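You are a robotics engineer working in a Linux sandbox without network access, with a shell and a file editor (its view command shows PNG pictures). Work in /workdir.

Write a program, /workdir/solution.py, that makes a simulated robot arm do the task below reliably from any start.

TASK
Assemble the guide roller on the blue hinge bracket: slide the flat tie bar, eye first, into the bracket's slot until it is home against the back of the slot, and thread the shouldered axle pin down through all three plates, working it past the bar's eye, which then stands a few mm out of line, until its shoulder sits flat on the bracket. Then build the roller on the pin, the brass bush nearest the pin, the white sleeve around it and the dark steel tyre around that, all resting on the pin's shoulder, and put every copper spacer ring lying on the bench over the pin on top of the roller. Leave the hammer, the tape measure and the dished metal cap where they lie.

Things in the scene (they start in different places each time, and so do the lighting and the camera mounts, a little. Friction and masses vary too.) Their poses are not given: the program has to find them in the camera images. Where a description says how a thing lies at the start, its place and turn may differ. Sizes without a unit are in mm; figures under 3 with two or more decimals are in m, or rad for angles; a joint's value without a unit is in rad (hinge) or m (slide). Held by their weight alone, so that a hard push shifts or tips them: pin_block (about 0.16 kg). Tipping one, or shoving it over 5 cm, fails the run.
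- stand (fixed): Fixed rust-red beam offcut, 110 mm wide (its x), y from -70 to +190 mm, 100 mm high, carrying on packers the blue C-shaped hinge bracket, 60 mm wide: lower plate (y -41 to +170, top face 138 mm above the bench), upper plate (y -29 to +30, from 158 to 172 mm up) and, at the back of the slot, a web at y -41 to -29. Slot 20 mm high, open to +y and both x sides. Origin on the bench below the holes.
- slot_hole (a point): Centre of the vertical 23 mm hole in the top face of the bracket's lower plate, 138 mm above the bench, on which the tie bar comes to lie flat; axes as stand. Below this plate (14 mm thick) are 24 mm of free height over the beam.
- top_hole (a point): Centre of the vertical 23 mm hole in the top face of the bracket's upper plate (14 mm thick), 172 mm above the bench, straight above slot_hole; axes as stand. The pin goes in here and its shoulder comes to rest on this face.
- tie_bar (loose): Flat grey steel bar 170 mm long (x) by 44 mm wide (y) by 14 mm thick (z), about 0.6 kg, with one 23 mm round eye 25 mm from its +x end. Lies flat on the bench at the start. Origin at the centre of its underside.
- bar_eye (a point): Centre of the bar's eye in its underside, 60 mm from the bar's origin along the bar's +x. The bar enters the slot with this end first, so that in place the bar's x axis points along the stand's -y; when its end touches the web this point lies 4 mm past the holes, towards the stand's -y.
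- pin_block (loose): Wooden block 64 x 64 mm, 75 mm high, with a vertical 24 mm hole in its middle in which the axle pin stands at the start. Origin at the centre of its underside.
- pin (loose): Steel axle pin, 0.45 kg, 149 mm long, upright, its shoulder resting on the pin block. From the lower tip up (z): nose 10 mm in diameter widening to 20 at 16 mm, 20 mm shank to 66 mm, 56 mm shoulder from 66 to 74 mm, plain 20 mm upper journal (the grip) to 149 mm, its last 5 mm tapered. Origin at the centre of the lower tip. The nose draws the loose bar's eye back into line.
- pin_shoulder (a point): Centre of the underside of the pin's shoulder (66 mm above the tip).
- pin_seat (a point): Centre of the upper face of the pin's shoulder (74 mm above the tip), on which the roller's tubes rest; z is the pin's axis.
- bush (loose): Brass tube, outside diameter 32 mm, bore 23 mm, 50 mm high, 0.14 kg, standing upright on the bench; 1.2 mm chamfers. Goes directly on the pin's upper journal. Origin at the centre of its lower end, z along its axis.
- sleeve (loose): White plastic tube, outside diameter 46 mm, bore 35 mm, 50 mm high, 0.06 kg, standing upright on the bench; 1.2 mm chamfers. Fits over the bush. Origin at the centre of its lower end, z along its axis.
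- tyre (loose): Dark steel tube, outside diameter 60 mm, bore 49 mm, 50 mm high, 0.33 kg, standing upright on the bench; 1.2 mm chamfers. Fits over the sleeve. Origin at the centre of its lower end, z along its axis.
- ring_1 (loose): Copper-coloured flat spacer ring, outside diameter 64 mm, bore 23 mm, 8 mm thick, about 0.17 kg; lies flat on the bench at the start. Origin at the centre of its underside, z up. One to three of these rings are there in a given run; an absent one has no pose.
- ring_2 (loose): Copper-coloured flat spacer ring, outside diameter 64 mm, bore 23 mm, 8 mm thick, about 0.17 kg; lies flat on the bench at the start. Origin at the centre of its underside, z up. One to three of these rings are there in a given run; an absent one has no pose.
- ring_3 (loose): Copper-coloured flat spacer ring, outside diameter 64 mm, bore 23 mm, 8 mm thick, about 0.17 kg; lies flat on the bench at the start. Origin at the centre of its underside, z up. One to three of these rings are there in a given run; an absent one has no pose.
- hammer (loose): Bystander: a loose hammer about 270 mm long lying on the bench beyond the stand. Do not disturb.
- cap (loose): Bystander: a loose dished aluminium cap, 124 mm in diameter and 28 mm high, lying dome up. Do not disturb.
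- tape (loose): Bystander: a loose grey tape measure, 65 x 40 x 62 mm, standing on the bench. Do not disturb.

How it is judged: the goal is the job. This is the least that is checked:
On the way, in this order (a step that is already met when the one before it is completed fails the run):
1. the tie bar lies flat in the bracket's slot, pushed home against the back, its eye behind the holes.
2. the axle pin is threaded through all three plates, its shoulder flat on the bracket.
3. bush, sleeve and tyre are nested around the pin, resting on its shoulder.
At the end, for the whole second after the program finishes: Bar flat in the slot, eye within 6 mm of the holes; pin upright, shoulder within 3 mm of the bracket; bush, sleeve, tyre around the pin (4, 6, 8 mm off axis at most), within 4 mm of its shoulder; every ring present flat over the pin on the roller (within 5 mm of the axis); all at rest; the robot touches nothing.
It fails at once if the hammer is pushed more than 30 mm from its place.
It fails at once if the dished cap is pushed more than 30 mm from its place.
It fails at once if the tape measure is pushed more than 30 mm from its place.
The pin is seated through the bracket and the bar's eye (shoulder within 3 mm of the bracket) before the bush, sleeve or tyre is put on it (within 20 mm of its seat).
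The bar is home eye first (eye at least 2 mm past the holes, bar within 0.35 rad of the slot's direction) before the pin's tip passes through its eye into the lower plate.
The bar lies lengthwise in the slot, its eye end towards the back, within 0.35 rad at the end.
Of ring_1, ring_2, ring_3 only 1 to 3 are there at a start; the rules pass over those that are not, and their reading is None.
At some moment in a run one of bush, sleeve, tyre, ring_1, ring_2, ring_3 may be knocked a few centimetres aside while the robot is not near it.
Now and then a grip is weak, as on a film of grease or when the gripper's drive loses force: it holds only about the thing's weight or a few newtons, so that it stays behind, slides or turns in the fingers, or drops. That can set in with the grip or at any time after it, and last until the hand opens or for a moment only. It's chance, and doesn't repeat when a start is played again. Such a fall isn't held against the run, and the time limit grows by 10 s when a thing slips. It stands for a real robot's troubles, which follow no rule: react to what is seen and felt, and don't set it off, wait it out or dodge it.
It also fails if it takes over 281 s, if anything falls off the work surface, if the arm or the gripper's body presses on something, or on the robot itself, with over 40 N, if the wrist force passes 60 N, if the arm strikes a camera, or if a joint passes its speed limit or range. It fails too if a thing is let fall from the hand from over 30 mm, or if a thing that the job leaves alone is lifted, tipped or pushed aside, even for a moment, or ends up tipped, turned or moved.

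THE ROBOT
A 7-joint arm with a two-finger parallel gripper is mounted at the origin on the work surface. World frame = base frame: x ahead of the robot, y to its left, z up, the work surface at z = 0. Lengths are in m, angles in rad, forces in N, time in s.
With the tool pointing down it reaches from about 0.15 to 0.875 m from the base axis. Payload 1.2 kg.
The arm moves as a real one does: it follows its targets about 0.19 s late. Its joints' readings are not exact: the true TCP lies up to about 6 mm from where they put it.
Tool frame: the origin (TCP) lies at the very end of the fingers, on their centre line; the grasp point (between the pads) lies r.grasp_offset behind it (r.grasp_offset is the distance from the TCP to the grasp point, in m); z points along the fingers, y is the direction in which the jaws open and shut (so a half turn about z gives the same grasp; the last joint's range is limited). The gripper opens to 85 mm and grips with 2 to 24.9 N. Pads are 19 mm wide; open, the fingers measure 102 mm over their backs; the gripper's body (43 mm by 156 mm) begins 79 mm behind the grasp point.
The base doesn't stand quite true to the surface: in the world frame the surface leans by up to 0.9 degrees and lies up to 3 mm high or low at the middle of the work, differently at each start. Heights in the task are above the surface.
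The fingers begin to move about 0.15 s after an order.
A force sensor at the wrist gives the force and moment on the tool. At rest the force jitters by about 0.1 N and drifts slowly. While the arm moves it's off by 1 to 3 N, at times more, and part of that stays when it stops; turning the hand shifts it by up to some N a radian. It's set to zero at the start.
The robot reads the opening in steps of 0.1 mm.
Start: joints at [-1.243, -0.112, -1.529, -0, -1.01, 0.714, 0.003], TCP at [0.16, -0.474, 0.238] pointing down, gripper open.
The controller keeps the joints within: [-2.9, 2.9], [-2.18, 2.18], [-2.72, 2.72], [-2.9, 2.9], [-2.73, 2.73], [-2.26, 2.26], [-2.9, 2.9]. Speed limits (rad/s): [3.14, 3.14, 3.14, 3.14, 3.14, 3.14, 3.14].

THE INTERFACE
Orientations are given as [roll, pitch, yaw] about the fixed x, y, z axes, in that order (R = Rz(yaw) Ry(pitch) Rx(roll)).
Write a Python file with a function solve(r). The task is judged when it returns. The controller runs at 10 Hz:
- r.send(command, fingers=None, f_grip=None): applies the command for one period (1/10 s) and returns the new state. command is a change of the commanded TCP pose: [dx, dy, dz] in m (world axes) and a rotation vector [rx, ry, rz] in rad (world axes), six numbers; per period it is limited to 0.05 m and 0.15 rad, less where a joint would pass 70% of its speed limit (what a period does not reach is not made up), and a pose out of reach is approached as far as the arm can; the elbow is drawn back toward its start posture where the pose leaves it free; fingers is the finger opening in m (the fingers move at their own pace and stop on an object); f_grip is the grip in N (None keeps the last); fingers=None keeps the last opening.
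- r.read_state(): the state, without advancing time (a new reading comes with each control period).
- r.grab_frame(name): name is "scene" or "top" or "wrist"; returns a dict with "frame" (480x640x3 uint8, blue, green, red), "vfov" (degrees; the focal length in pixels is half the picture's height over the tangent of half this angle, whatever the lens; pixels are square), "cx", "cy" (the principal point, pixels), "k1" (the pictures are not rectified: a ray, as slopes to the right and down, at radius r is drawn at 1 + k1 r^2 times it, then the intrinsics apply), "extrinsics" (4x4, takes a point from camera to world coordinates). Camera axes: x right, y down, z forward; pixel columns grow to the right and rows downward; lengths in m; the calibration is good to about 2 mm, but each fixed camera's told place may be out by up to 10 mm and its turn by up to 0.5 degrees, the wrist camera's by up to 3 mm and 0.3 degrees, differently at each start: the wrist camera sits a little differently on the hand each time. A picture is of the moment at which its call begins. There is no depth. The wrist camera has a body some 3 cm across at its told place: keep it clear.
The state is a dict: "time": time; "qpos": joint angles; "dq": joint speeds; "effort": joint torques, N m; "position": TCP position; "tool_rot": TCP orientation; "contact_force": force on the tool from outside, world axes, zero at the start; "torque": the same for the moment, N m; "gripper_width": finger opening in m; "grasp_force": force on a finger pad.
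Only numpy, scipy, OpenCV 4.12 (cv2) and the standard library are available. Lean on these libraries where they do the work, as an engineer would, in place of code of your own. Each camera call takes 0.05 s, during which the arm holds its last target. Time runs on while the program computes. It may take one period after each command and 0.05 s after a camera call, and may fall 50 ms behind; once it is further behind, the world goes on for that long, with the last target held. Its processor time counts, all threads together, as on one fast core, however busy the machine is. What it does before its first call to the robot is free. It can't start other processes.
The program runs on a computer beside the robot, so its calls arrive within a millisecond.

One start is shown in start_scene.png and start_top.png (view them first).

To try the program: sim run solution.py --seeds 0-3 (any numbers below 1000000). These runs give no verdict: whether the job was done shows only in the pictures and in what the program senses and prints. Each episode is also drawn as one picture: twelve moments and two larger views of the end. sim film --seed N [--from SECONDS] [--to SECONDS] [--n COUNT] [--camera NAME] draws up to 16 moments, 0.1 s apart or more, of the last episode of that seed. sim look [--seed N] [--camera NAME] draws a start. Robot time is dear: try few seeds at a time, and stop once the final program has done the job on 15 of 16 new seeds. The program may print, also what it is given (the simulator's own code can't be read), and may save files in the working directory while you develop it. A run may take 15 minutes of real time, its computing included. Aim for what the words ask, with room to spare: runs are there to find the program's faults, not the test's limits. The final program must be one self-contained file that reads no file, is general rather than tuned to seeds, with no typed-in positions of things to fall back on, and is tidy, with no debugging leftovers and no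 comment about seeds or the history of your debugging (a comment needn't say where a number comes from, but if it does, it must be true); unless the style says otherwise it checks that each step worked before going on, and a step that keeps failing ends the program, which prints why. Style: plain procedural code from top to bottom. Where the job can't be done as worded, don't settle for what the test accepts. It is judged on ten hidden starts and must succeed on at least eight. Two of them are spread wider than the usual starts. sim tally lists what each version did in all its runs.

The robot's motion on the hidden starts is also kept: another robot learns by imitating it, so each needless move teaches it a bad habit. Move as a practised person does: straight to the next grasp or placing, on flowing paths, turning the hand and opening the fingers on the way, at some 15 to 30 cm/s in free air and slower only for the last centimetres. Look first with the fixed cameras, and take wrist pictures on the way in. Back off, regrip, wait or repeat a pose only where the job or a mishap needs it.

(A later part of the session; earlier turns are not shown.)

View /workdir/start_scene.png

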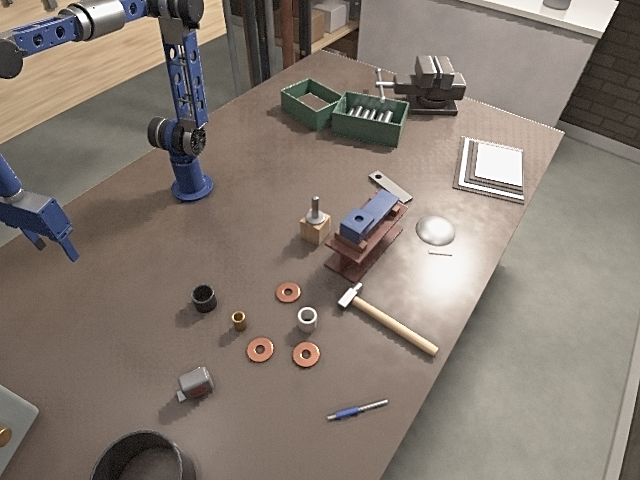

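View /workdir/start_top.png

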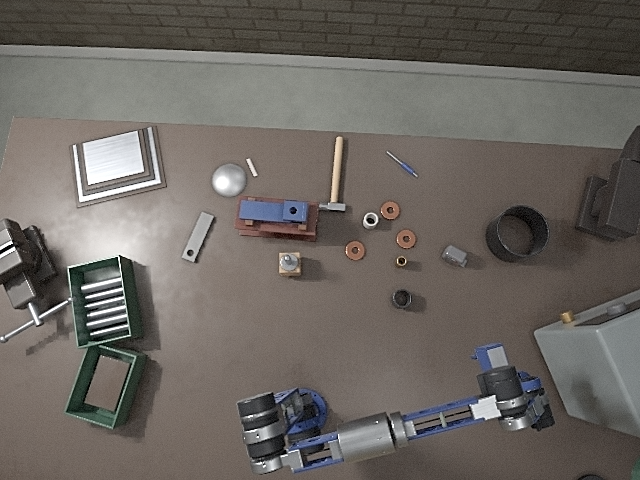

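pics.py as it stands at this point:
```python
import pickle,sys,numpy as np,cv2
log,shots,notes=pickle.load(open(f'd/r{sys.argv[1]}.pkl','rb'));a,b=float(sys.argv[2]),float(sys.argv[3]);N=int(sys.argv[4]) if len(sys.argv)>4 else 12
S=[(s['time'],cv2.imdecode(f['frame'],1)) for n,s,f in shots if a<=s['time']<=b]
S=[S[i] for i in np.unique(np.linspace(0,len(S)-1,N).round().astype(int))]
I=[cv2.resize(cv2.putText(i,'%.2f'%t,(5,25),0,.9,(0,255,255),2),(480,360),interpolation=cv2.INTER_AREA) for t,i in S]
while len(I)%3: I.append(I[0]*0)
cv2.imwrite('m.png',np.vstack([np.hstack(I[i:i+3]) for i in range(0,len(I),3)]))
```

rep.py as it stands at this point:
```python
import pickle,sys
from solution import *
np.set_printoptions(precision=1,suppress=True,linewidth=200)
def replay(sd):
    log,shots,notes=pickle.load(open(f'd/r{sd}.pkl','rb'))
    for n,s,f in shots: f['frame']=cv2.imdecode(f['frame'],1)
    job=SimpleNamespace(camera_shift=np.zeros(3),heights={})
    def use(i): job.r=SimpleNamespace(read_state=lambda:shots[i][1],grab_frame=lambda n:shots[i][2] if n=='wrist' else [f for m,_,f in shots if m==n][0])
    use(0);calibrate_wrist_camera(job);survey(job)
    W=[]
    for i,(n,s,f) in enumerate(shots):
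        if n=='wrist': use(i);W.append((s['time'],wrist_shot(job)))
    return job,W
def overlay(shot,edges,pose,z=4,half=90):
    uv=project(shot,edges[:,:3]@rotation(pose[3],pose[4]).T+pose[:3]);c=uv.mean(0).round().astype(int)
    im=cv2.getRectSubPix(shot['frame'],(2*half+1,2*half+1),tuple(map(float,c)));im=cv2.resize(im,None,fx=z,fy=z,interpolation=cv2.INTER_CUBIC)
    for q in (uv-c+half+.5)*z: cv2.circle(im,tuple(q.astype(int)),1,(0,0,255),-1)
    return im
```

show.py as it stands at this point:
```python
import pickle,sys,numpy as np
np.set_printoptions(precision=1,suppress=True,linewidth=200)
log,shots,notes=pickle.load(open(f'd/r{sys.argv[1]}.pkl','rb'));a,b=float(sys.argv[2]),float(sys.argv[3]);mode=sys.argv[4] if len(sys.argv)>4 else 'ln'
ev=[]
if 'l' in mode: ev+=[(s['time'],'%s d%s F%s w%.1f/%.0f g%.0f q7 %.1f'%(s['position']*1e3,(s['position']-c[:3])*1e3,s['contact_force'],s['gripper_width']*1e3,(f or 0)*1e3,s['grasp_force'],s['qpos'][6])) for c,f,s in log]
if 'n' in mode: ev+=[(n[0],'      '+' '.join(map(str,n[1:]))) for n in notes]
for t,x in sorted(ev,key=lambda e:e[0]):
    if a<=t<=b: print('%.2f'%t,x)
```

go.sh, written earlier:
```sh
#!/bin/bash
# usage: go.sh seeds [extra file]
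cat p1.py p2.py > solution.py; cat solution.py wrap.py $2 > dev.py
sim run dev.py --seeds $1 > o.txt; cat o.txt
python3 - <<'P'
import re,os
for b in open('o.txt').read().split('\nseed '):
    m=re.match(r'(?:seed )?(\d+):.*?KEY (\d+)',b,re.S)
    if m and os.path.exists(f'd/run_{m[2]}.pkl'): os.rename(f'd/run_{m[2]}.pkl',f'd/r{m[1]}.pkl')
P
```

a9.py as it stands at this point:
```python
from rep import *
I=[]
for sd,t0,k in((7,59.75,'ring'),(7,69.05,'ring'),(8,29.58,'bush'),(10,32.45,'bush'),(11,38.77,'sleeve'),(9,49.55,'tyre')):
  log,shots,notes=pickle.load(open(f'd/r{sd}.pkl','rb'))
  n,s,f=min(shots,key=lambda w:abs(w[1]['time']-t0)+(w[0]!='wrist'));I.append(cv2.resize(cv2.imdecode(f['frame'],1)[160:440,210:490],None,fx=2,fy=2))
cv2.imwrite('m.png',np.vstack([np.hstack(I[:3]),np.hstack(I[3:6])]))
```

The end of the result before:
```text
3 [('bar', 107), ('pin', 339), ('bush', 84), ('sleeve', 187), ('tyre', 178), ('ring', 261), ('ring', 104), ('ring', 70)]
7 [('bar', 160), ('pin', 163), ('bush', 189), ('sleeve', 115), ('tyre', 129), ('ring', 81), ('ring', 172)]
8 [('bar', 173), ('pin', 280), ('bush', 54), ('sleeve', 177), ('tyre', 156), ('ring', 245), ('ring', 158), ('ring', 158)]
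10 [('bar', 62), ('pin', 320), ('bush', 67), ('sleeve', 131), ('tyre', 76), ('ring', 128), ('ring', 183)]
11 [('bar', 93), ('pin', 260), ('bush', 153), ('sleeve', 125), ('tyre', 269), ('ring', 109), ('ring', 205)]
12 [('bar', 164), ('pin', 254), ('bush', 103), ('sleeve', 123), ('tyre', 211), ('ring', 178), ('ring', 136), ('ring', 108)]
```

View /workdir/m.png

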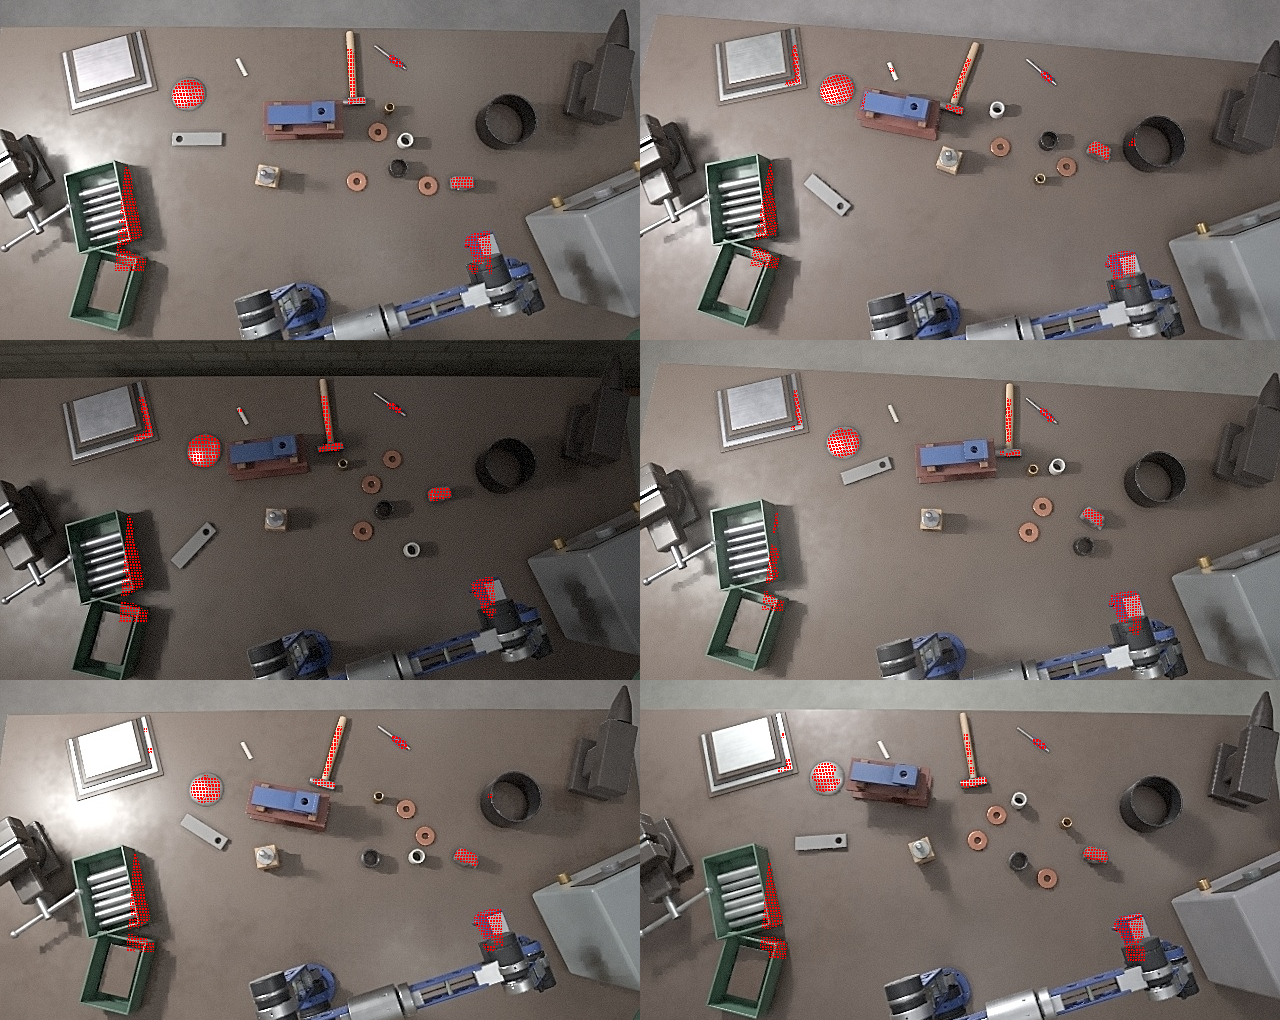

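```bash
cd /workdir && sed -i "s/^DROPS=.*/DROPS={'sleeve':.085,'tyre':.085}/" x_cramp.py; ./go.sh 12 x_cramp.py; sim tally | tail -2
```

```text
seed 12: ran (52.03 s, 1.18 s of it while the program computed)
  peaks (forces smoothed over 0.04 s; joint_speed as a share of its limit): {'wrist_N': 9.9, 'joint_speed': 0.29}
  printed:
    21.6 s: a sleeve has been knocked aside
    DROP sleeve 36.8667 [ 0.6866 -0.1771  0.0905]
    37.5 s: the sleeve slipped out of the fingers
      fallen 38.1 [ 0.6691 -0.0622  0.0237  1.7555 -1.5708]
      fallen 47.5 None
      fallen 50.6 None
    Stopped: the sleeve got away and is not to be found
    bar 3.1 | bar> -1.3 | pin 2.9 | bush -2.4
    KEY 2171960 T 50.6333
    WEAK [(37.3, 0.0, 50.3), (37.4, 0.0, 47.7), (37.5, 0.0, 36.4)] 3
seed 12 drawn, picture: /workdir/pics/film_59_12.png
1 run
version 20, dev.py: 1 runs, on seeds 12; peak wrist force 10 N, highest fall 41 mm, largest shift of a thing to be left alone 2 mm
The program as it stands hasn't run.
```

View /workdir/pics/film_59_12.png

```bash
cd /workdir && python3 pics.py 12 37 52 6
```

View /workdir/m.png

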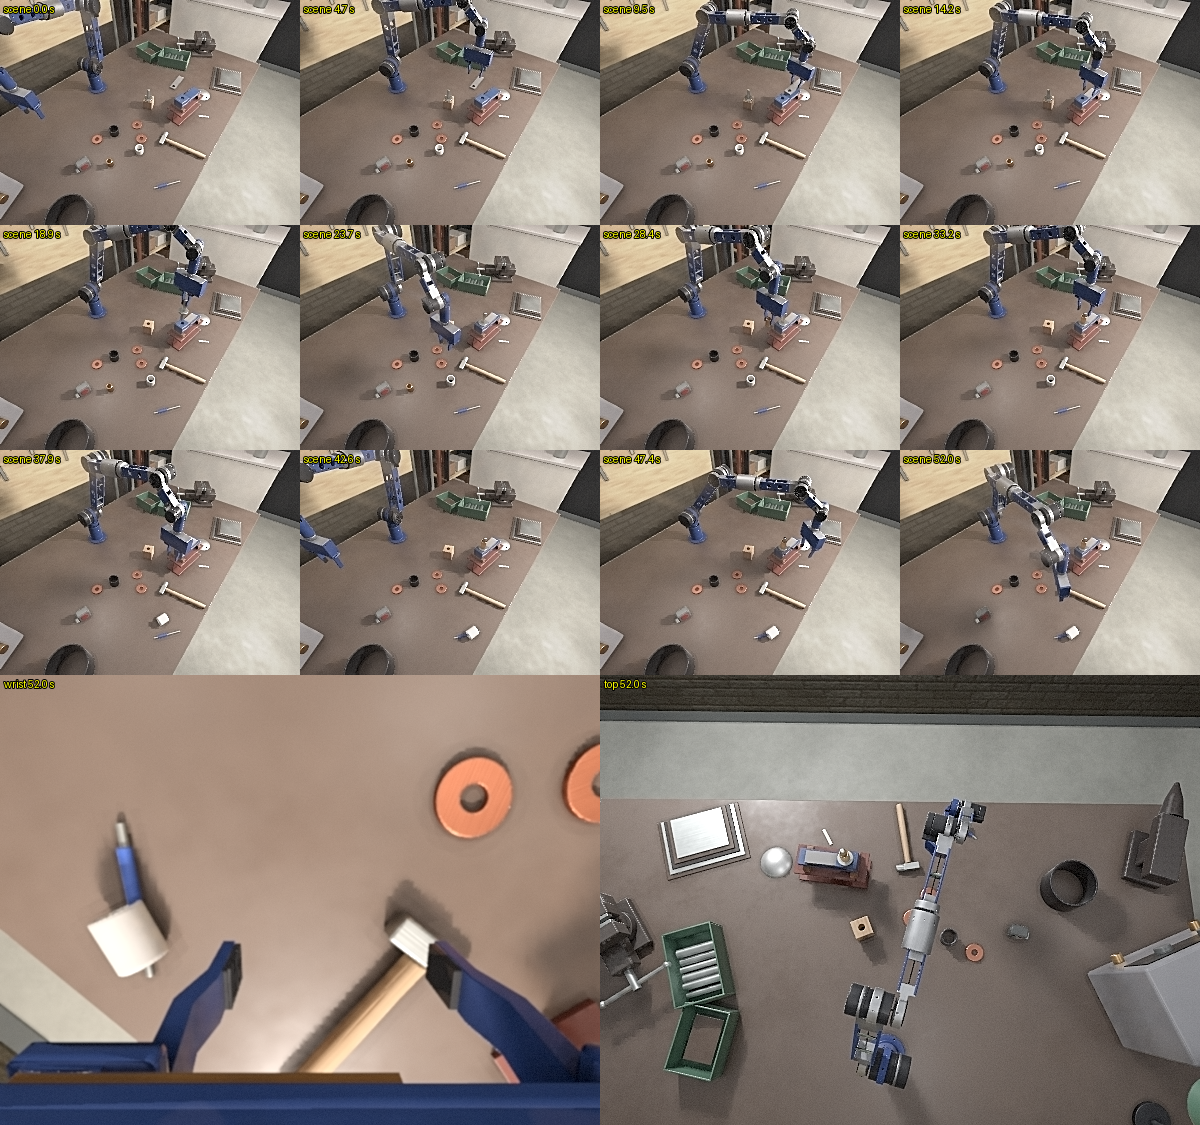

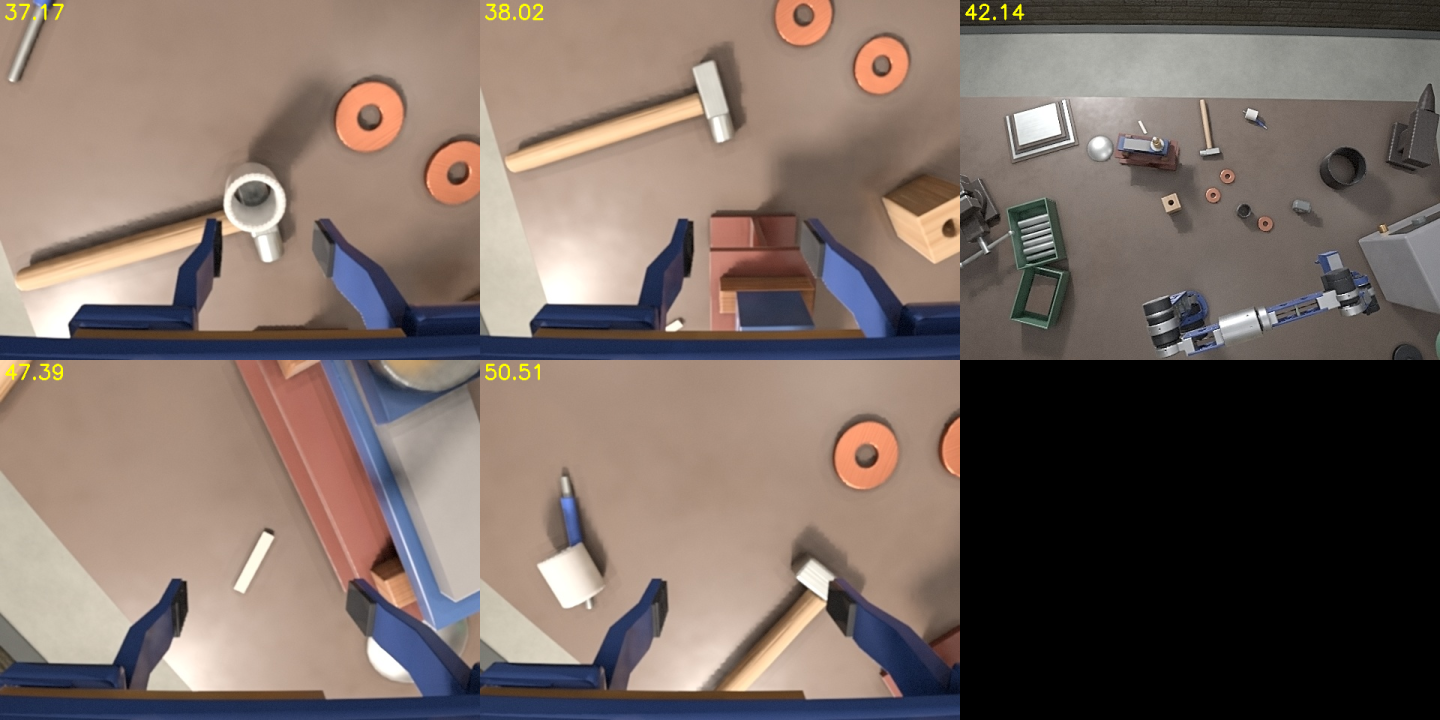

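```bash
cd /workdir && sed -i "s/^DROPS=.*/DROPS={'sleeve':.09,'tyre':.10}/" x_cramp.py; ./go.sh 3 x_cramp.py; sim tally | tail -2
```

```text
seed 3: ran (44.28 s, 1.07 s of it while the program computed)
  peaks (forces smoothed over 0.04 s; joint_speed as a share of its limit): {'wrist_N': 8.58, 'joint_speed': 0.38}
  printed:
    DROP sleeve 35.0333 [ 0.5463 -0.2912  0.0922]
    35.7 s: the sleeve slipped out of the fingers
      fallen 36.3 None
      fallen 42.9 [ 0.5257 -0.2693  0.0182  0.0344 -1.5708]
    forced cramped sleeve
    Stopped: the sleeve has fallen where the hand has no room to pick it up
    bar 3.0 | bar> 0.1 | pin 1.1 | bush -0.6
    KEY 2307239 T 42.8833
    WEAK [(35.5, 0.0, 50.7), (35.6, 0.0, 48.1), (35.7, 0.0, 36.8)] 3
seed 3 drawn, picture: /workdir/pics/film_60_3.png
1 run
version 21, dev.py: 1 runs, on seeds 3; peak wrist force 9 N, highest fall 64 mm, largest shift of a thing to be left alone 2 mm
The program as it stands hasn't run.
```

```bash
cd /workdir && python3 pics.py 3 36 52 3; cat > t_room.py <<'E'
from rep import *
job,W=replay(3)
for t in job.things: print(t.kind,t.pose*1e3)
print(job.stand.pose*1e3)
E
python3 t_room.py; python3 show.py 3 0 44 n | grep -E "ring|tyre" | tail -8
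```

View /workdir/m.png

```text
bar [ 537.1  372.5    0.  1605.7    0. ]
pin [410. 120.  75.   0.   0.]
bush [ 647.5 -282.5    0.     0.     0. ]
sleeve [ 535. -335.    0.    0.    0.]
tyre [ 440. -310.    0.    0.    0.]
ring [ 400. -175.    0.    0.    0.]
ring [ 572.5 -247.5    0.     0.     0. ]
ring [ 390. -415.    0.    0.    0.]
[ 590.   -52.5    0.  4782.2    0. ]
3.13       tyre [ 448.4 -297.4   -2.8    0.     0. ]
3.13       ring [ 573.1 -232.7   -3.3    0.     0. ]
3.13       ring [ 402.  -163.6   -6.3    0.     0. ]
3.13       ring [ 395.  -403.   -10.3    0.     0. ]
3.58       tyre [ 448.7 -299.    -4.8    0.     0. ]
3.58       ring [ 574.7 -233.6   -4.8    0.     0. ]
3.58       ring [ 402.4 -165.3   -9.     0.     0. ]
4.03       ring [ 575.1 -229.2    0.9    0.     0. ]
```

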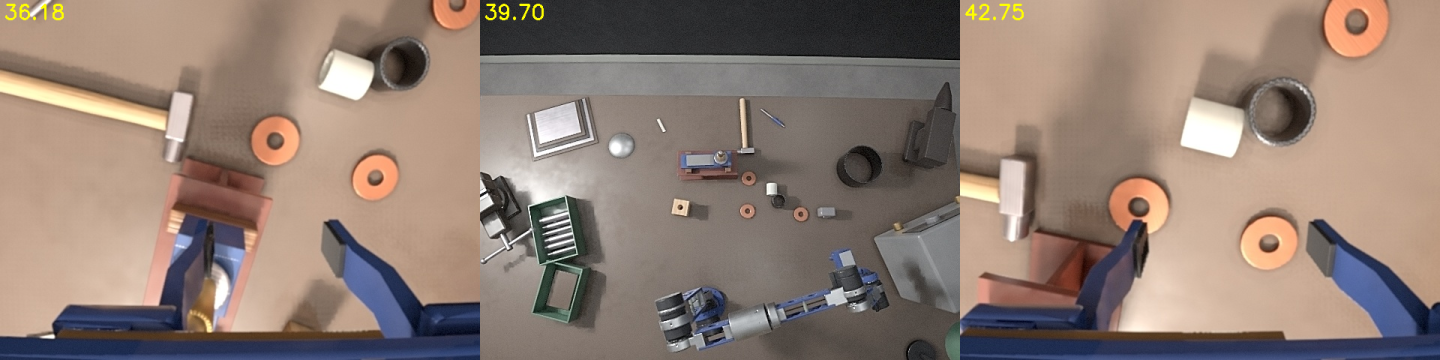

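```bash
cd /workdir && sed -i "s/^DROPS=.*/DROPS={'tyre':.13}/" x_cramp.py; ./go.sh 3 x_cramp.py; sim tally | tail -2
```

```text
seed 3: ran (102.43 s, 1.38 s of it while the program computed)
  peaks (forces smoothed over 0.04 s; joint_speed as a share of its limit): {'wrist_N': 26.71, 'joint_speed': 0.38}
  printed:
    39.3 s: a ring has been knocked aside
    DROP tyre 44.225 [ 0.4941 -0.2211  0.1506]
    44.8 s: the tyre slipped out of the fingers
      fallen 45.5 None
      fallen 52.1 None
    59.4 s: a ring has been knocked aside
    61.5 s: the ring is not where it was expected
    73.1 s: the hand ran into something
    76.7 s: the hand ran into something
    Assembled, with 3 spacer ring(s).
    bar 3.0 | bar> -0.0 | pin 1.0 | bush -0.5 | sleeve 0.3 | tyre 0.4 | ring 4.1 | ring -0.9 | ring -1.3
    KEY 2307239 T 100.925
    WEAK [(44.6, 0.0, 62.9), (44.7, 0.0, 60.4), (44.8, 0.0, 42.7)] 3
seed 3 drawn, picture: /workdir/pics/film_61_3.png
1 run
version 22, dev.py: 1 runs, on seeds 3; peak wrist force 27 N, highest fall 126 mm, largest shift of a thing to be left alone 22 mm
The program as it stands hasn't run.
```

View /workdir/pics/film_61_3.png

```bash
cd /workdir && python3 pics.py 3 59 82 15; python3 show.py 3 59 84 n | grep -v hand | cut -c1-100
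```

View /workdir/m.png

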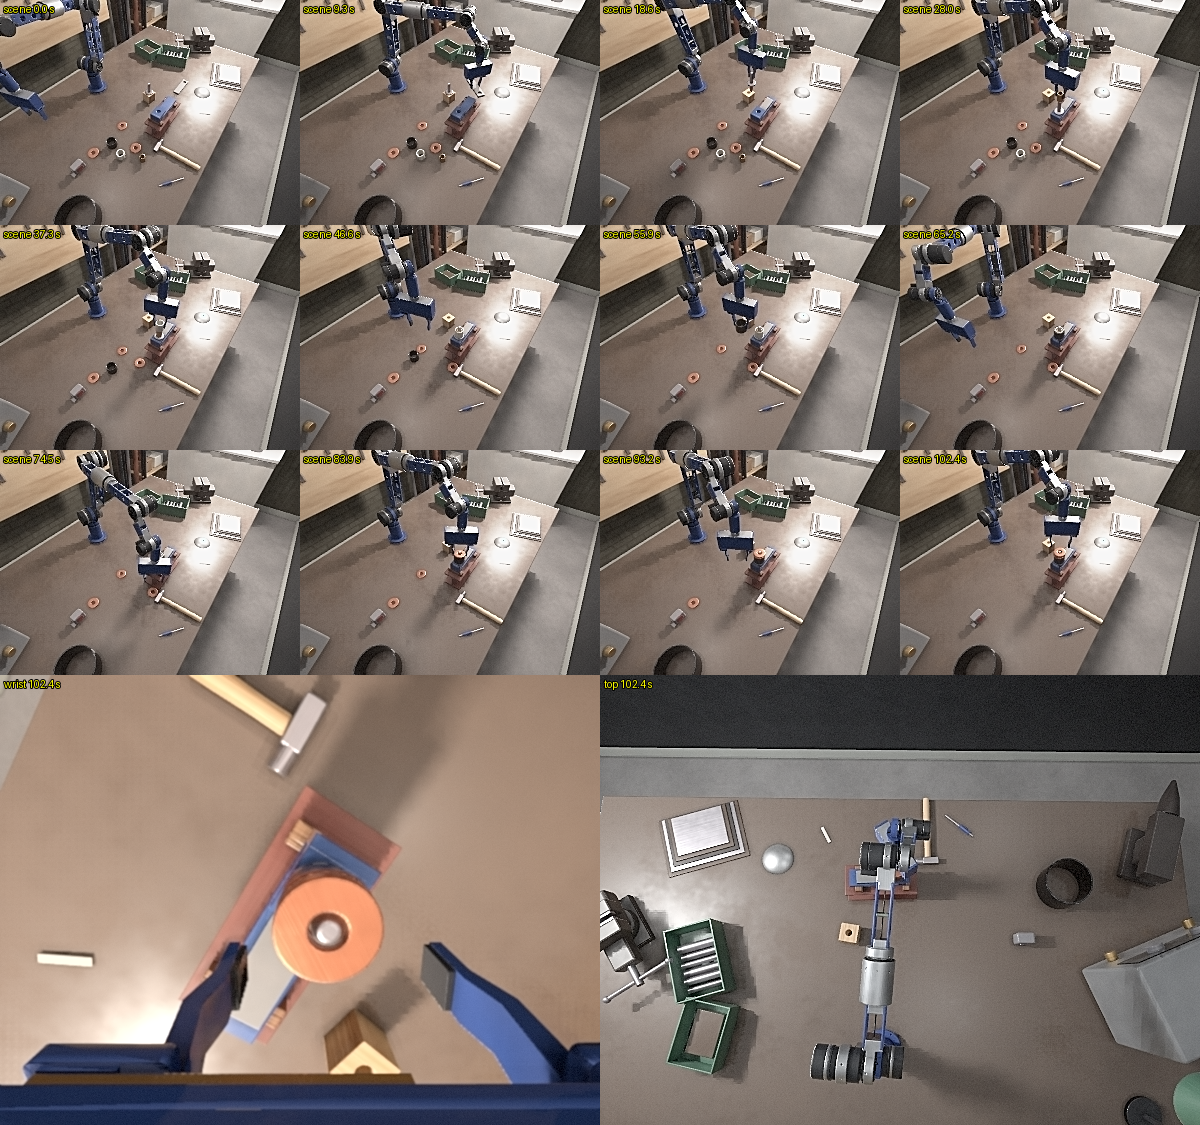

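```text
70.12       ring [ 633.  -145.7   -2.7    0.     0. ]
70.22       ring [ 633.1 -145.7   -2.5    0.     0. ]
70.38       ring [ 633.1 -145.6   -2.6    0.     0. ]
70.53       ring [ 633.1 -145.7   -3.3    0.     0. ]
70.67       ring [ 633.  -145.7   -2.8    0.     0. ]
70.83       ring [ 633.2 -145.7   -2.6    0.     0. ]
70.97       ring [ 633.4 -145.6   -2.3    0.     0. ]
71.12       ring [ 633.6 -145.5   -2.     0.     0. ]
71.28       ring [ 633.8 -145.5   -1.4    0.     0. ]
71.42       ring [ 633.9 -145.6   -1.6    0.     0. ]
71.58       ring [ 634.2 -145.8   -1.2    0.     0. ]
71.72       ring [ 634.1 -145.9   -2.7    0.     0. ]
71.88       ring [ 634.  -146.    -2.7    0.     0. ]
72.03       ring [ 634.1 -146.2   -2.9    0.     0. ]
72.17       ring [ 634.  -146.3   -3.     0.     0. ]
72.33       ring [ 634.  -146.5   -2.8    0.     0. ]
74.78       ring [ 634.  -146.1   -3.3    0.     0. ]
74.88       ring [ 634.  -146.2   -3.3    0.     0. ]
75.03       ring [ 634.  -146.2   -3.1    0.     0. ]
75.17       ring [ 634.1 -146.1   -3.2    0.     0. ]
75.33       ring [ 634.  -146.2   -3.4    0.     0. ]
75.47       ring [ 634.  -146.3   -2.9    0.     0. ]
75.62       ring [ 633.8 -146.3   -3.1    0.     0. ]
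75.78       ring [ 633.7 -146.4   -3.3    0.     0. ]
78.42       ring [ 634.  -146.1   -3.4    0.     0. ]
78.58       ring [ 634.  -146.1   -3.3    0.     0. ]
78.72       ring [ 634.  -146.1   -3.4    0.     0. ]
78.88       ring [ 634.  -146.2   -3.3    0.     0. ]
79.03       ring [ 634.  -146.2   -3.2    0.     0. ]
79.17       ring [ 634.  -146.3   -3.     0.     0. ]
79.33       ring [ 633.9 -146.4   -3.     0.     0. ]
79.47       ring [ 633.8 -146.4   -3.2    0.     0. ]
```

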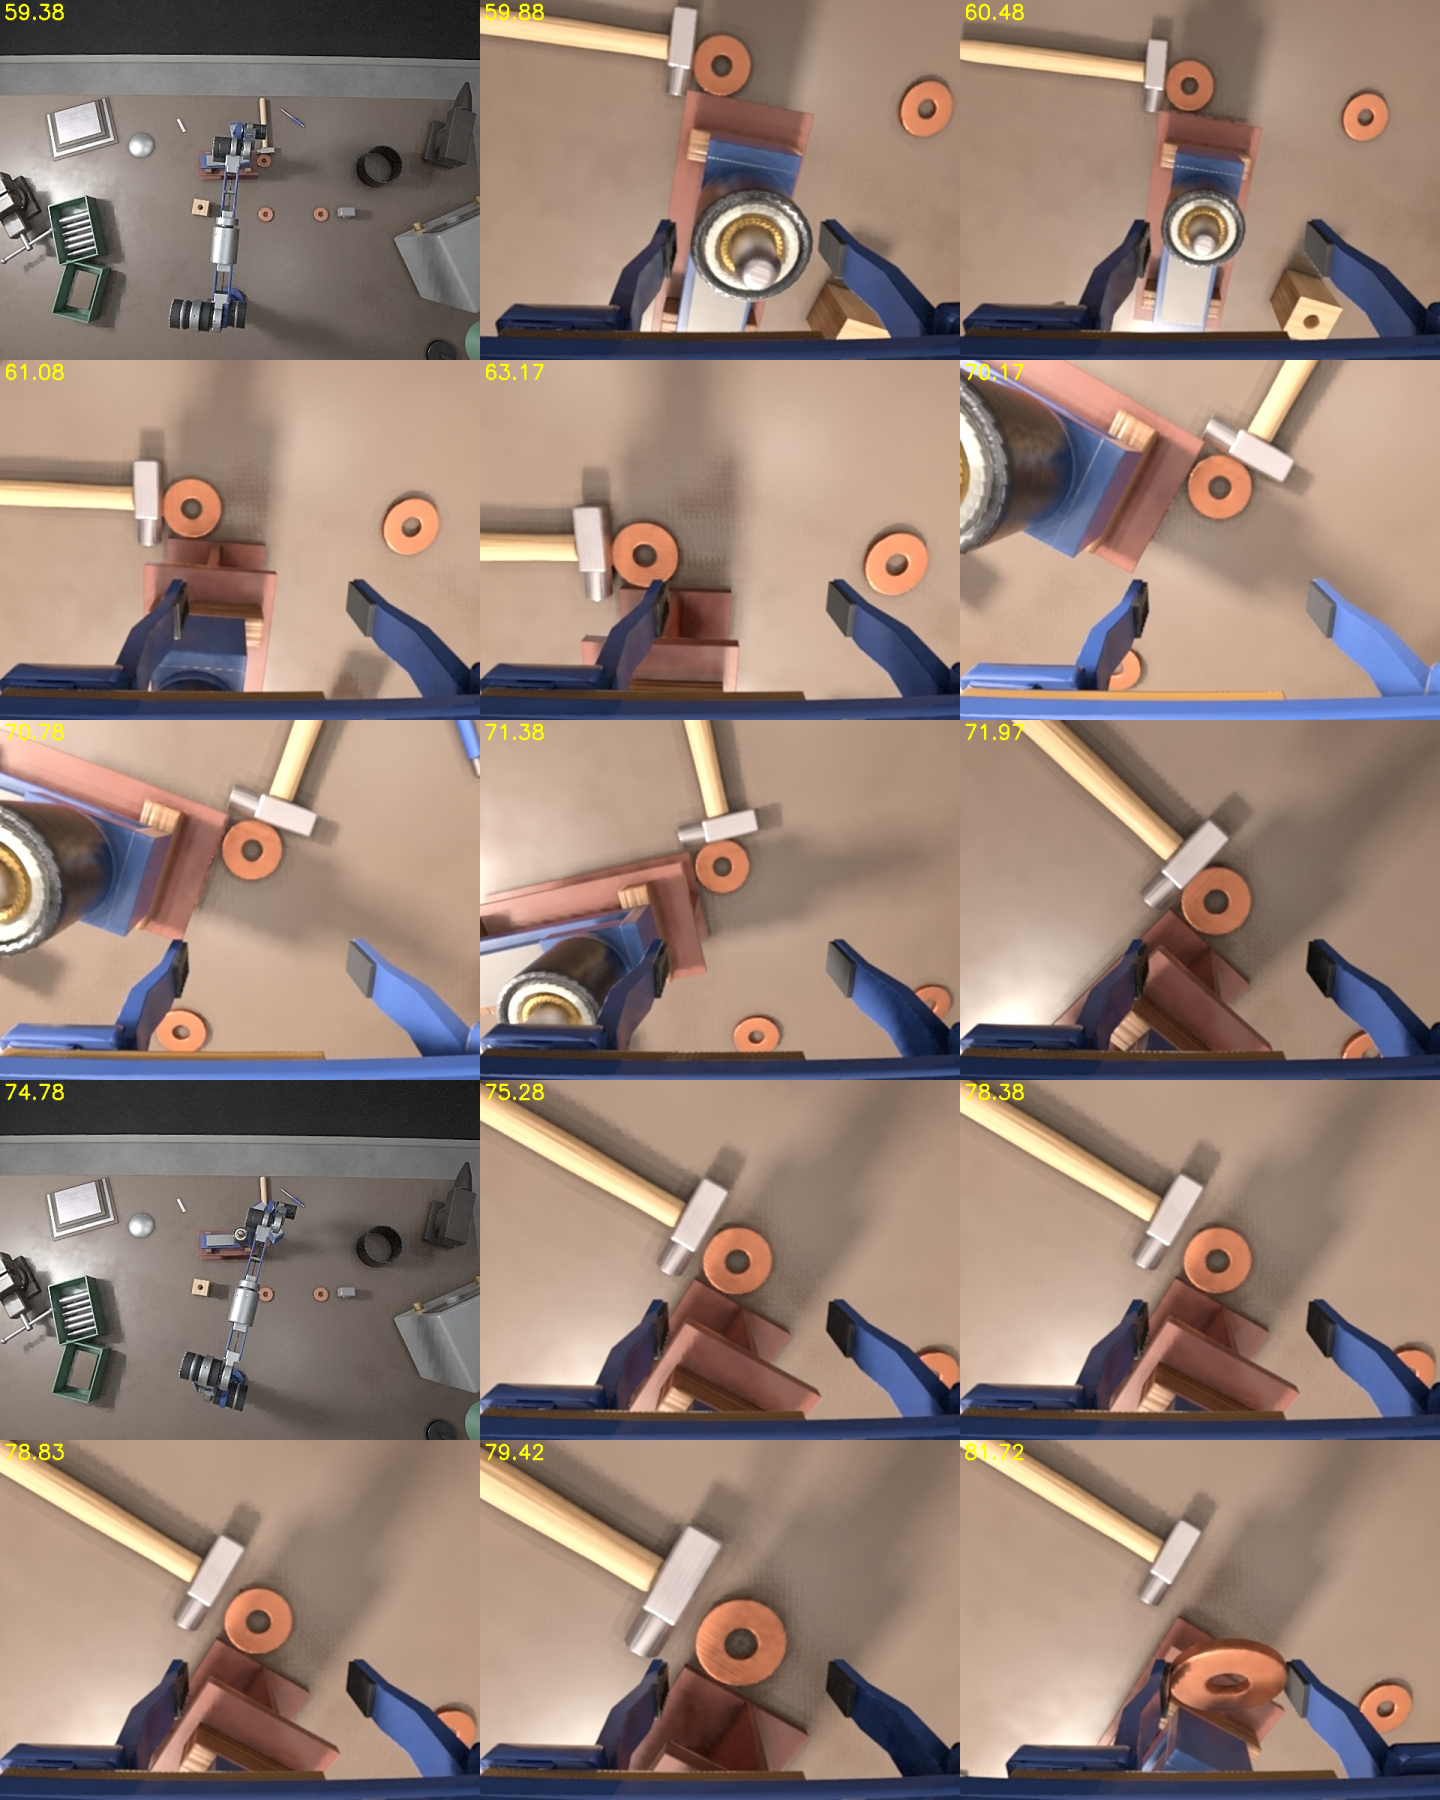

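```bash
cd /workdir && cp d/r3.pkl d/r103.pkl; cat > t_kn.py <<'E'
from rep import *
import time
ims=[]
for sd in (103,6,7,8,9,10,11,12):
    job,W=replay(sd); log,shots,notes=pickle.load(open(f'd/r{sd}.pkl','rb'))
    print(sd,[(t.kind,(t.pose[:2]*1e3).round()) for t in job.things[2:]])
    for n,s,f in shots:
        if n=='top':
            f['frame']=cv2.imdecode(f['frame'],1); job.r=SimpleNamespace(grab_frame=lambda n:f); top=fixed_shot(job,'top')
            t0=time.process_time()
            o={k:[(round(v,1),*(xy*1e3).round().astype(int).tolist()) for v,xy in find_round(top,k) if v>.6] for k in (*TUBES,'ring')}
            print('  %.0f'%s['time'],o,'%.2f'%(time.process_time()-t0))
            if sd==103: ims.append(f['frame'][110:330,230:530])
while len(ims)%4: ims.append(ims[0]*0)
cv2.imwrite('m.png',np.vstack([np.hstack(ims[i:i+4]) for i in range(0,len(ims),4)]))
E
python3 t_kn.py
```

View /workdir/m.png

```text
103 [('bush', array([ 648., -283.])), ('sleeve', array([ 535., -335.])), ('tyre', array([ 440., -310.])), ('ring', array([ 400., -175.])), ('ring', array([ 573., -248.])), ('ring', array([ 390., -415.]))]
  0 {'bush': [(1.0, 648, -283)], 'sleeve': [(1.0, 535, -335)], 'tyre': [(1.2, 440, -310), (0.7, 395, 67)], 'ring': [(0.8, 400, -175), (0.8, 573, -248), (0.8, 390, -415)]} 0.51
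  22 {'bush': [(0.9, 645, -283)], 'sleeve': [(1.1, 535, -335)], 'tyre': [(1.4, 748, -135), (1.2, 440, -310), (1.1, 635, 50), (1.0, 395, 65), (0.9, 783, -133)], 'ring': [(0.7, 390, -415), (0.7, 570, -250), (0.7, 400, -175), (0.7, 563, -75)]} 0.51
  31 {'bush': [], 'sleeve': [(1.0, 535, -335)], 'tyre': [(1.2, 743, -138), (1.2, 440, -310), (1.0, 395, 62), (1.0, 635, 45)], 'ring': [(0.8, 400, -175), (0.7, 390, -415), (0.7, 573, -248)]} 0.52
  39 {'bush': [], 'sleeve': [], 'tyre': [(1.2, 743, -138), (1.2, 440, -310), (1.1, 635, 47), (1.0, 388, 67)], 'ring': [(0.8, 550, -183), (0.7, 400, -175), (0.7, 388, -415)]} 0.50
  49 {'bush': [], 'sleeve': [], 'tyre': [(1.0, 390, -245), (0.7, 393, 65)], 'ring': [(0.8, 390, -415), (0.8, 385, -168), (0.7, 633, -160)]} 0.51
  59 {'bush': [], 'sleeve': [], 'tyre': [(1.2, 743, -138), (1.1, 635, 45), (1.0, 398, 60)], 'ring': [(0.8, 385, -168), (0.7, 390, -415), (0.7, 633, -163)]} 0.50
  67 {'bush': [], 'sleeve': [], 'tyre': [(0.7, 393, 65)], 'ring': [(0.8, 385, -168), (0.8, 390, -415), (0.7, 633, -160)]} 0.51
  70 {'bush': [], 'sleeve': [], 'tyre': [(1.3, 695, -308), (0.7, 730, -310), (0.7, 393, 65)], 'ring': [(0.9, 388, -173), (0.8, 390, -415)]} 0.50
  75 {'bush': [], 'sleeve': [], 'tyre': [(1.3, 745, -275), (0.8, 393, 65), (0.7, 603, -65)], 'ring': [(0.8, 388, -170), (0.8, 390, -415)]} 0.52
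  78 {'bush': [], 'sleeve': [], 'tyre': [(1.3, 775, -280), (0.8, 393, 65)], 'ring': [(0.8, 388, -170), (0.8, 390, -415)]} 0.50
  84 {'bush': [], 'sleeve': [], 'tyre': [(1.2, 758, -145), (1.0, 395, 62), (1.0, 655, 47)], 'ring': [(0.8, 390, -415), (0.8, 385, -168)]} 0.51
  92 {'bush': [], 'sleeve': [], 'tyre': [(1.3, 755, -140), (1.0, 395, 62), (0.9, 638, 50), (0.8, 793, -140)], 'ring': [(0.8, 390, -415)]} 0.51
6 [('bush', array([ 470., -240.])), ('sleeve', array([ 378., -300.])), ('tyre', array([ 418., -168.])), ('ring', array([ 595., -213.])), ('ring', array([ 475., -408.])), ('ring', array([ 595., -325.]))]
  0 {'bush': [(0.7, 470, -240)], 'sleeve': [(0.9, 378, -300)], 'tyre': [(1.0, 418, -168)], 'ring': [(0.7, 595, -213), (0.7, 475, -408), (0.6, 595, -325)]} 0.48
  16 {'bush': [(0.6, 470, -240)], 'sleeve': [(0.9, 378, -300)], 'tyre': [(1.0, 418, -168)], 'ring': [(0.7, 593, -213), (0.7, 475, -408), (0.6, 595, -325)]} 0.48
  39 {'bush': [(0.8, 485, -180)], 'sleeve': [(0.9, 378, -300)], 'tyre': [(1.1, 720, -135), (1.0, 418, -168)], 'ring': [(0.7, 475, -408), (0.7, 595, -325), (0.7, 593, -213)]} 0.47
  47 {'bush': [], 'sleeve': [(0.9, 378, -300)], 'tyre': [(1.0, 418, -168), (0.9, 710, -140)], 'ring': [(0.7, 593, -213), (0.7, 475, -408), (0.7, 595, -325)]} 0.47
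  56 {'bush': [], 'sleeve': [], 'tyre': [(0.9, 418, -168), (0.9, 683, -140)], 'ring': [(0.7, 475, -408), (0.7, 593, -213), (0.6, 595, -325)]} 0.47
  69 {'bush': [], 'sleeve': [], 'tyre': [(0.9, 713, -138)], 'ring': [(0.7, 475, -408), (0.7, 595, -325), (0.6, 593, -213)]} 0.47
  82 {'bush': [], 'sleeve': [], 'tyre': [(1.1, 725, -140)], 'ring': [(0.7, 593, -213), (0.6, 595, -325)]} 0.47
  89 {'bush': [], 'sleeve': [], 'tyre': [(1.0, 730, -143), (0.6, 695, -150)], 'ring': []} 0.47
7 [('bush', array([ 455., -293.])), ('sleeve', array([ 683., -135.])), ('tyre', array([ 598., -323.])), ('ring', array([ 513., -385.])), ('ring', array([ 560., -160.]))]
  0 {'bush': [(0.7, 455, -293)], 'sleeve': [(1.0, 683, -135)], 'tyre': [(1.1, 598, -323), (0.8, 208, 535), (0.7, 678, -185)], 'ring': [(0.8, 513, -385), (0.8, 560, -160)]} 0.47
  22 {'bush': [(0.7, 495, 7), (0.6, 455, -293)], 'sleeve': [(0.7, 683, -138)], 'tyre': [(1.2, 678, 292), (1.1, 593, -323), (0.8, 208, 535), (0.6, 818, 140)], 'ring': [(0.8, 513, -385), (0.7, 560, -160)]} 0.47
  32 {'bush': [(0.7, 493, 10)], 'sleeve': [(0.7, 683, -138)], 'tyre': [(1.4, 818, 115), (1.1, 675, 280), (1.0, 548, -343), (0.8, 208, 535), (0.6, 665, 90)], 'ring': [(0.8, 508, -388), (0.7, 560, -160)]} 0.49
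  40 {'bush': [(0.7, 493, 7)], 'sleeve': [], 'tyre': [(1.3, 818, 115), (1.1, 678, 280), (0.9, 543, -343), (0.7, 208, 532)], 'ring': [(0.8, 508, -388), (0.7, 560, -160)]} 0.50
  50 {'bush': [(0.7, 493, 10)], 'sleeve': [], 'tyre': [(1.2, 818, 115), (1.1, 678, 280), (0.8, 210, 535)], 'ring': [(0.8, 560, -160), (0.7, 510, -385)]} 0.49
  61 {'bush': [(0.7, 495, 7)], 'sleeve': [], 'tyre': [(0.8, 208, 535), (0.8, 758, 227), (0.7, 803, 237), (0.6, 700, 312)], 'ring': [(0.8, 560, -160)]} 0.49
8 [('bush', array([ 608., -118.])), ('sleeve', array([ 323., -340.])), ('tyre', array([ 453., -255.])), ('ring', array([ 388., -185.])), ('ring', array([ 548., -220.])), ('ring', array([ 638., -293.]))]
  0 {'bush': [], 'sleeve': [(1.3, 323, -340)], 'tyre': [(1.5, 453, -255), (0.8, 320, -390)], 'ring': [(0.8, 388, -185), (0.8, 548, -220), (0.7, 638, -293)]} 0.49
  21 {'bush': [(0.7, 465, 102)], 'sleeve': [(1.3, 323, -340)], 'tyre': [(1.5, 453, -250), (0.9, 685, 205), (0.7, 818, 45), (0.7, 320, -393), (0.6, 608, 192)], 'ring': [(0.8, 388, -185), (0.8, 548, -215), (0.7, 643, -225)]} 0.49
  31 {'bush': [(0.6, 465, 100)], 'sleeve': [(1.2, 323, -340)], 'tyre': [(1.5, 453, -255), (1.1, 685, 207), (0.7, 320, -390)], 'ring': [(0.9, 388, -185), (0.8, 550, -220), (0.7, 643, -223)]} 0.49
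  41 {'bush': [(0.6, 465, 97)], 'sleeve': [], 'tyre': [(1.5, 453, -250), (1.4, 815, 22), (1.0, 685, 195), (0.6, 418, 7)], 'ring': [(0.8, 548, -215), (0.7, 643, -223), (0.7, 390, -185)]} 0.50
  50 {'bush': [], 'sleeve': [], 'tyre': [(1.5, 818, 22), (0.9, 683, 195)], 'ring': [(0.8, 388, -185), (0.8, 550, -220), (0.7, 643, -225)]} 0.48
  59 {'bush': [], 'sleeve': [], 'tyre': [(1.0, 680, 200), (0.7, 780, 47), (0.6, 818, 32)], 'ring': [(0.8, 548, -218), (0.7, 640, -225)]} 0.49
  66 {'bush': [], 'sleeve': [], 'tyre': [(1.1, 685, 202), (0.6, 418, 7)], 'ring': [(0.7, 643, -225)]} 0.49
9 [('bush', array([ 505., -190.])), ('sleeve', array([ 595., -355.])), ('tyre', array([ 338., -358.])), ('ring', array([ 410., -215.])), ('ring', array([ 688., -210.])), ('ring', array([ 503., -295.]))]
  0 {'bush': [(0.7, 505, -190)], 'sleeve': [(1.0, 595, -355)], 'tyre': [(1.5, 338, -358), (0.6, 560, -405)], 'ring': [(0.7, 410, -215), (0.6, 688, -210), (0.6, 503, -295)]} 0.51
  21 {'bush': [], 'sleeve': [(0.9, 595, -355)], 'tyre': [(1.4, 708, 90), (1.2, 545, 252), (0.6, 473, 177)], 'ring': [(0.6, 410, -215), (0.6, 688, -210), (0.6, 505, -295)]} 0.50
  30 {'bush': [], 'sleeve': [(1.0, 595, -355)], 'tyre': [(1.3, 700, 82), (1.1, 535, 245), (0.7, 340, -358), (0.7, 735, 92), (0.7, 475, 172)], 'ring': [(0.7, 410, -215), (0.6, 503, -295), (0.6, 688, -210)]} 0.50
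  41 {'bush': [], 'sleeve': [], 'tyre': [(1.4, 338, -355), (0.8, 535, 237)], 'ring': [(0.7, 635, -170), (0.7, 410, -215), (0.6, 503, -295)]} 0.50
10 [('bush', array([ 605., -250.])), ('sleeve', array([ 625., -333.])), ('tyre', array([ 368., -430.])), ('ring', array([ 490., -293.])), ('ring', array([ 403., -248.]))]
  0 {'bush': [(0.8, 605, -250)], 'sleeve': [(1.0, 625, -333)], 'tyre': [(0.9, 368, -430)], 'ring': [(0.8, 490, -293), (0.7, 403, -248)]} 0.50
  21 {'bush': [(0.9, 605, -250)], 'sleeve': [(1.0, 625, -333)], 'tyre': [(1.5, 790, -133), (0.9, 678, 52), (0.9, 410, -438)], 'ring': [(0.7, 403, -248), (0.7, 490, -293)]} 0.50
  26 {'bush': [(0.7, 415, 75)], 'sleeve': [], 'tyre': [(1.0, 715, -375), (0.8, 410, -438)], 'ring': [(0.7, 490, -293), (0.7, 403, -248)]} 0.51
  34 {'bush': [], 'sleeve': [(1.0, 625, -333)], 'tyre': [(1.1, 818, -143), (0.9, 685, 50), (0.8, 410, -438)], 'ring': [(0.8, 490, -290), (0.7, 403, -250)]} 0.51
  42 {'bush': [], 'sleeve': [], 'tyre': [(1.6, 783, -140), (0.9, 675, 42), (0.9, 818, -135), (0.8, 413, -438)], 'ring': [(0.7, 490, -293), (0.7, 403, -248)]} 0.51
  52 {'bush': [], 'sleeve': [], 'tyre': [(1.4, 780, -140), (1.0, 675, 42), (0.8, 818, -138)], 'ring': [(0.7, 403, -248), (0.7, 490, -290)]} 0.51
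  60 {'bush': [], 'sleeve': [], 'tyre': [(1.3, 795, -140), (0.9, 680, 47)], 'ring': [(0.8, 490, -293)]} 0.50
11 [('bush', array([ 600., -218.])), ('sleeve', array([ 403., -340.])), ('tyre', array([ 398., -188.])), ('ring', array([ 475., -378.])), ('ring', array([ 570., -315.]))]
  0 {'bush': [(0.9, 600, -218)], 'sleeve': [(1.0, 403, -340)], 'tyre': [(1.2, 398, -188)], 'ring': [(0.8, 475, -378), (0.7, 570, -315)]} 0.48
  21 {'bush': [(0.8, 600, -218)], 'sleeve': [(0.7, 400, -340)], 'tyre': [(1.2, 395, -190), (1.2, 568, 137), (1.0, 703, -35)], 'ring': [(0.7, 475, -378), (0.7, 570, -315)]} 0.49
  29 {'bush': [], 'sleeve': [(0.7, 403, -340)], 'tyre': [(1.3, 395, -190), (1.1, 693, -45), (1.0, 568, 132)], 'ring': [(0.8, 475, -378), (0.7, 618, -303)]} 0.49
  40 {'bush': [(0.6, 498, 65)], 'sleeve': [], 'tyre': [(1.4, 573, 140), (1.2, 398, -188), (1.0, 760, -33), (0.7, 728, -48)], 'ring': [(0.8, 475, -378), (0.8, 618, -303)]} 0.50
  48 {'bush': [(0.6, 403, 157)], 'sleeve': [], 'tyre': [(1.1, 570, 132), (1.0, 693, -45)], 'ring': [(0.8, 618, -303), (0.7, 475, -378)]} 0.49
  54 {'bush': [], 'sleeve': [], 'tyre': [(1.1, 510, -388), (0.7, 555, 30), (0.6, 495, -558)], 'ring': [(0.7, 618, -303)]} 0.49
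  61 {'bush': [], 'sleeve': [], 'tyre': [(1.3, 568, 140), (0.9, 710, -33)], 'ring': [(0.8, 618, -303)]} 0.49
12 [('bush', array([ 533., -373.])), ('sleeve', array([ 615., -218.])), ('tyre', array([ 413., -215.])), ('ring', array([480., -83.])), ('ring', array([ 358., -310.])), ('ring', array([ 570., -145.]))]
  0 {'bush': [(0.8, 533, -373)], 'sleeve': [(1.0, 615, -218)], 'tyre': [(1.2, 413, -215), (0.6, 570, -248), (0.6, 253, 557)], 'ring': [(0.9, 480, -83), (0.8, 358, -310), (0.8, 570, -145)]} 0.47
  22 {'bush': [(0.8, 535, -373)], 'sleeve': [(0.9, 688, -208)], 'tyre': [(1.2, 713, 292), (1.1, 408, -210), (0.7, 175, 552), (0.7, 253, 557), (0.6, 643, -238)], 'ring': [(0.9, 570, -145), (0.9, 480, -83), (0.8, 358, -310)]} 0.47
  32 {'bush': [], 'sleeve': [(0.9, 688, -208)], 'tyre': [(1.1, 408, -210), (1.0, 713, 282), (0.7, 253, 557), (0.6, 640, -238), (0.6, 173, 547)], 'ring': [(0.9, 480, -83), (0.9, 358, -310), (0.8, 570, -145)]} 0.49
  42 {'bush': [], 'sleeve': [], 'tyre': [(1.2, 413, -215), (0.6, 253, 557)], 'ring': [(0.9, 358, -310), (0.8, 570, -145), (0.8, 480, -83)]} 0.48
```

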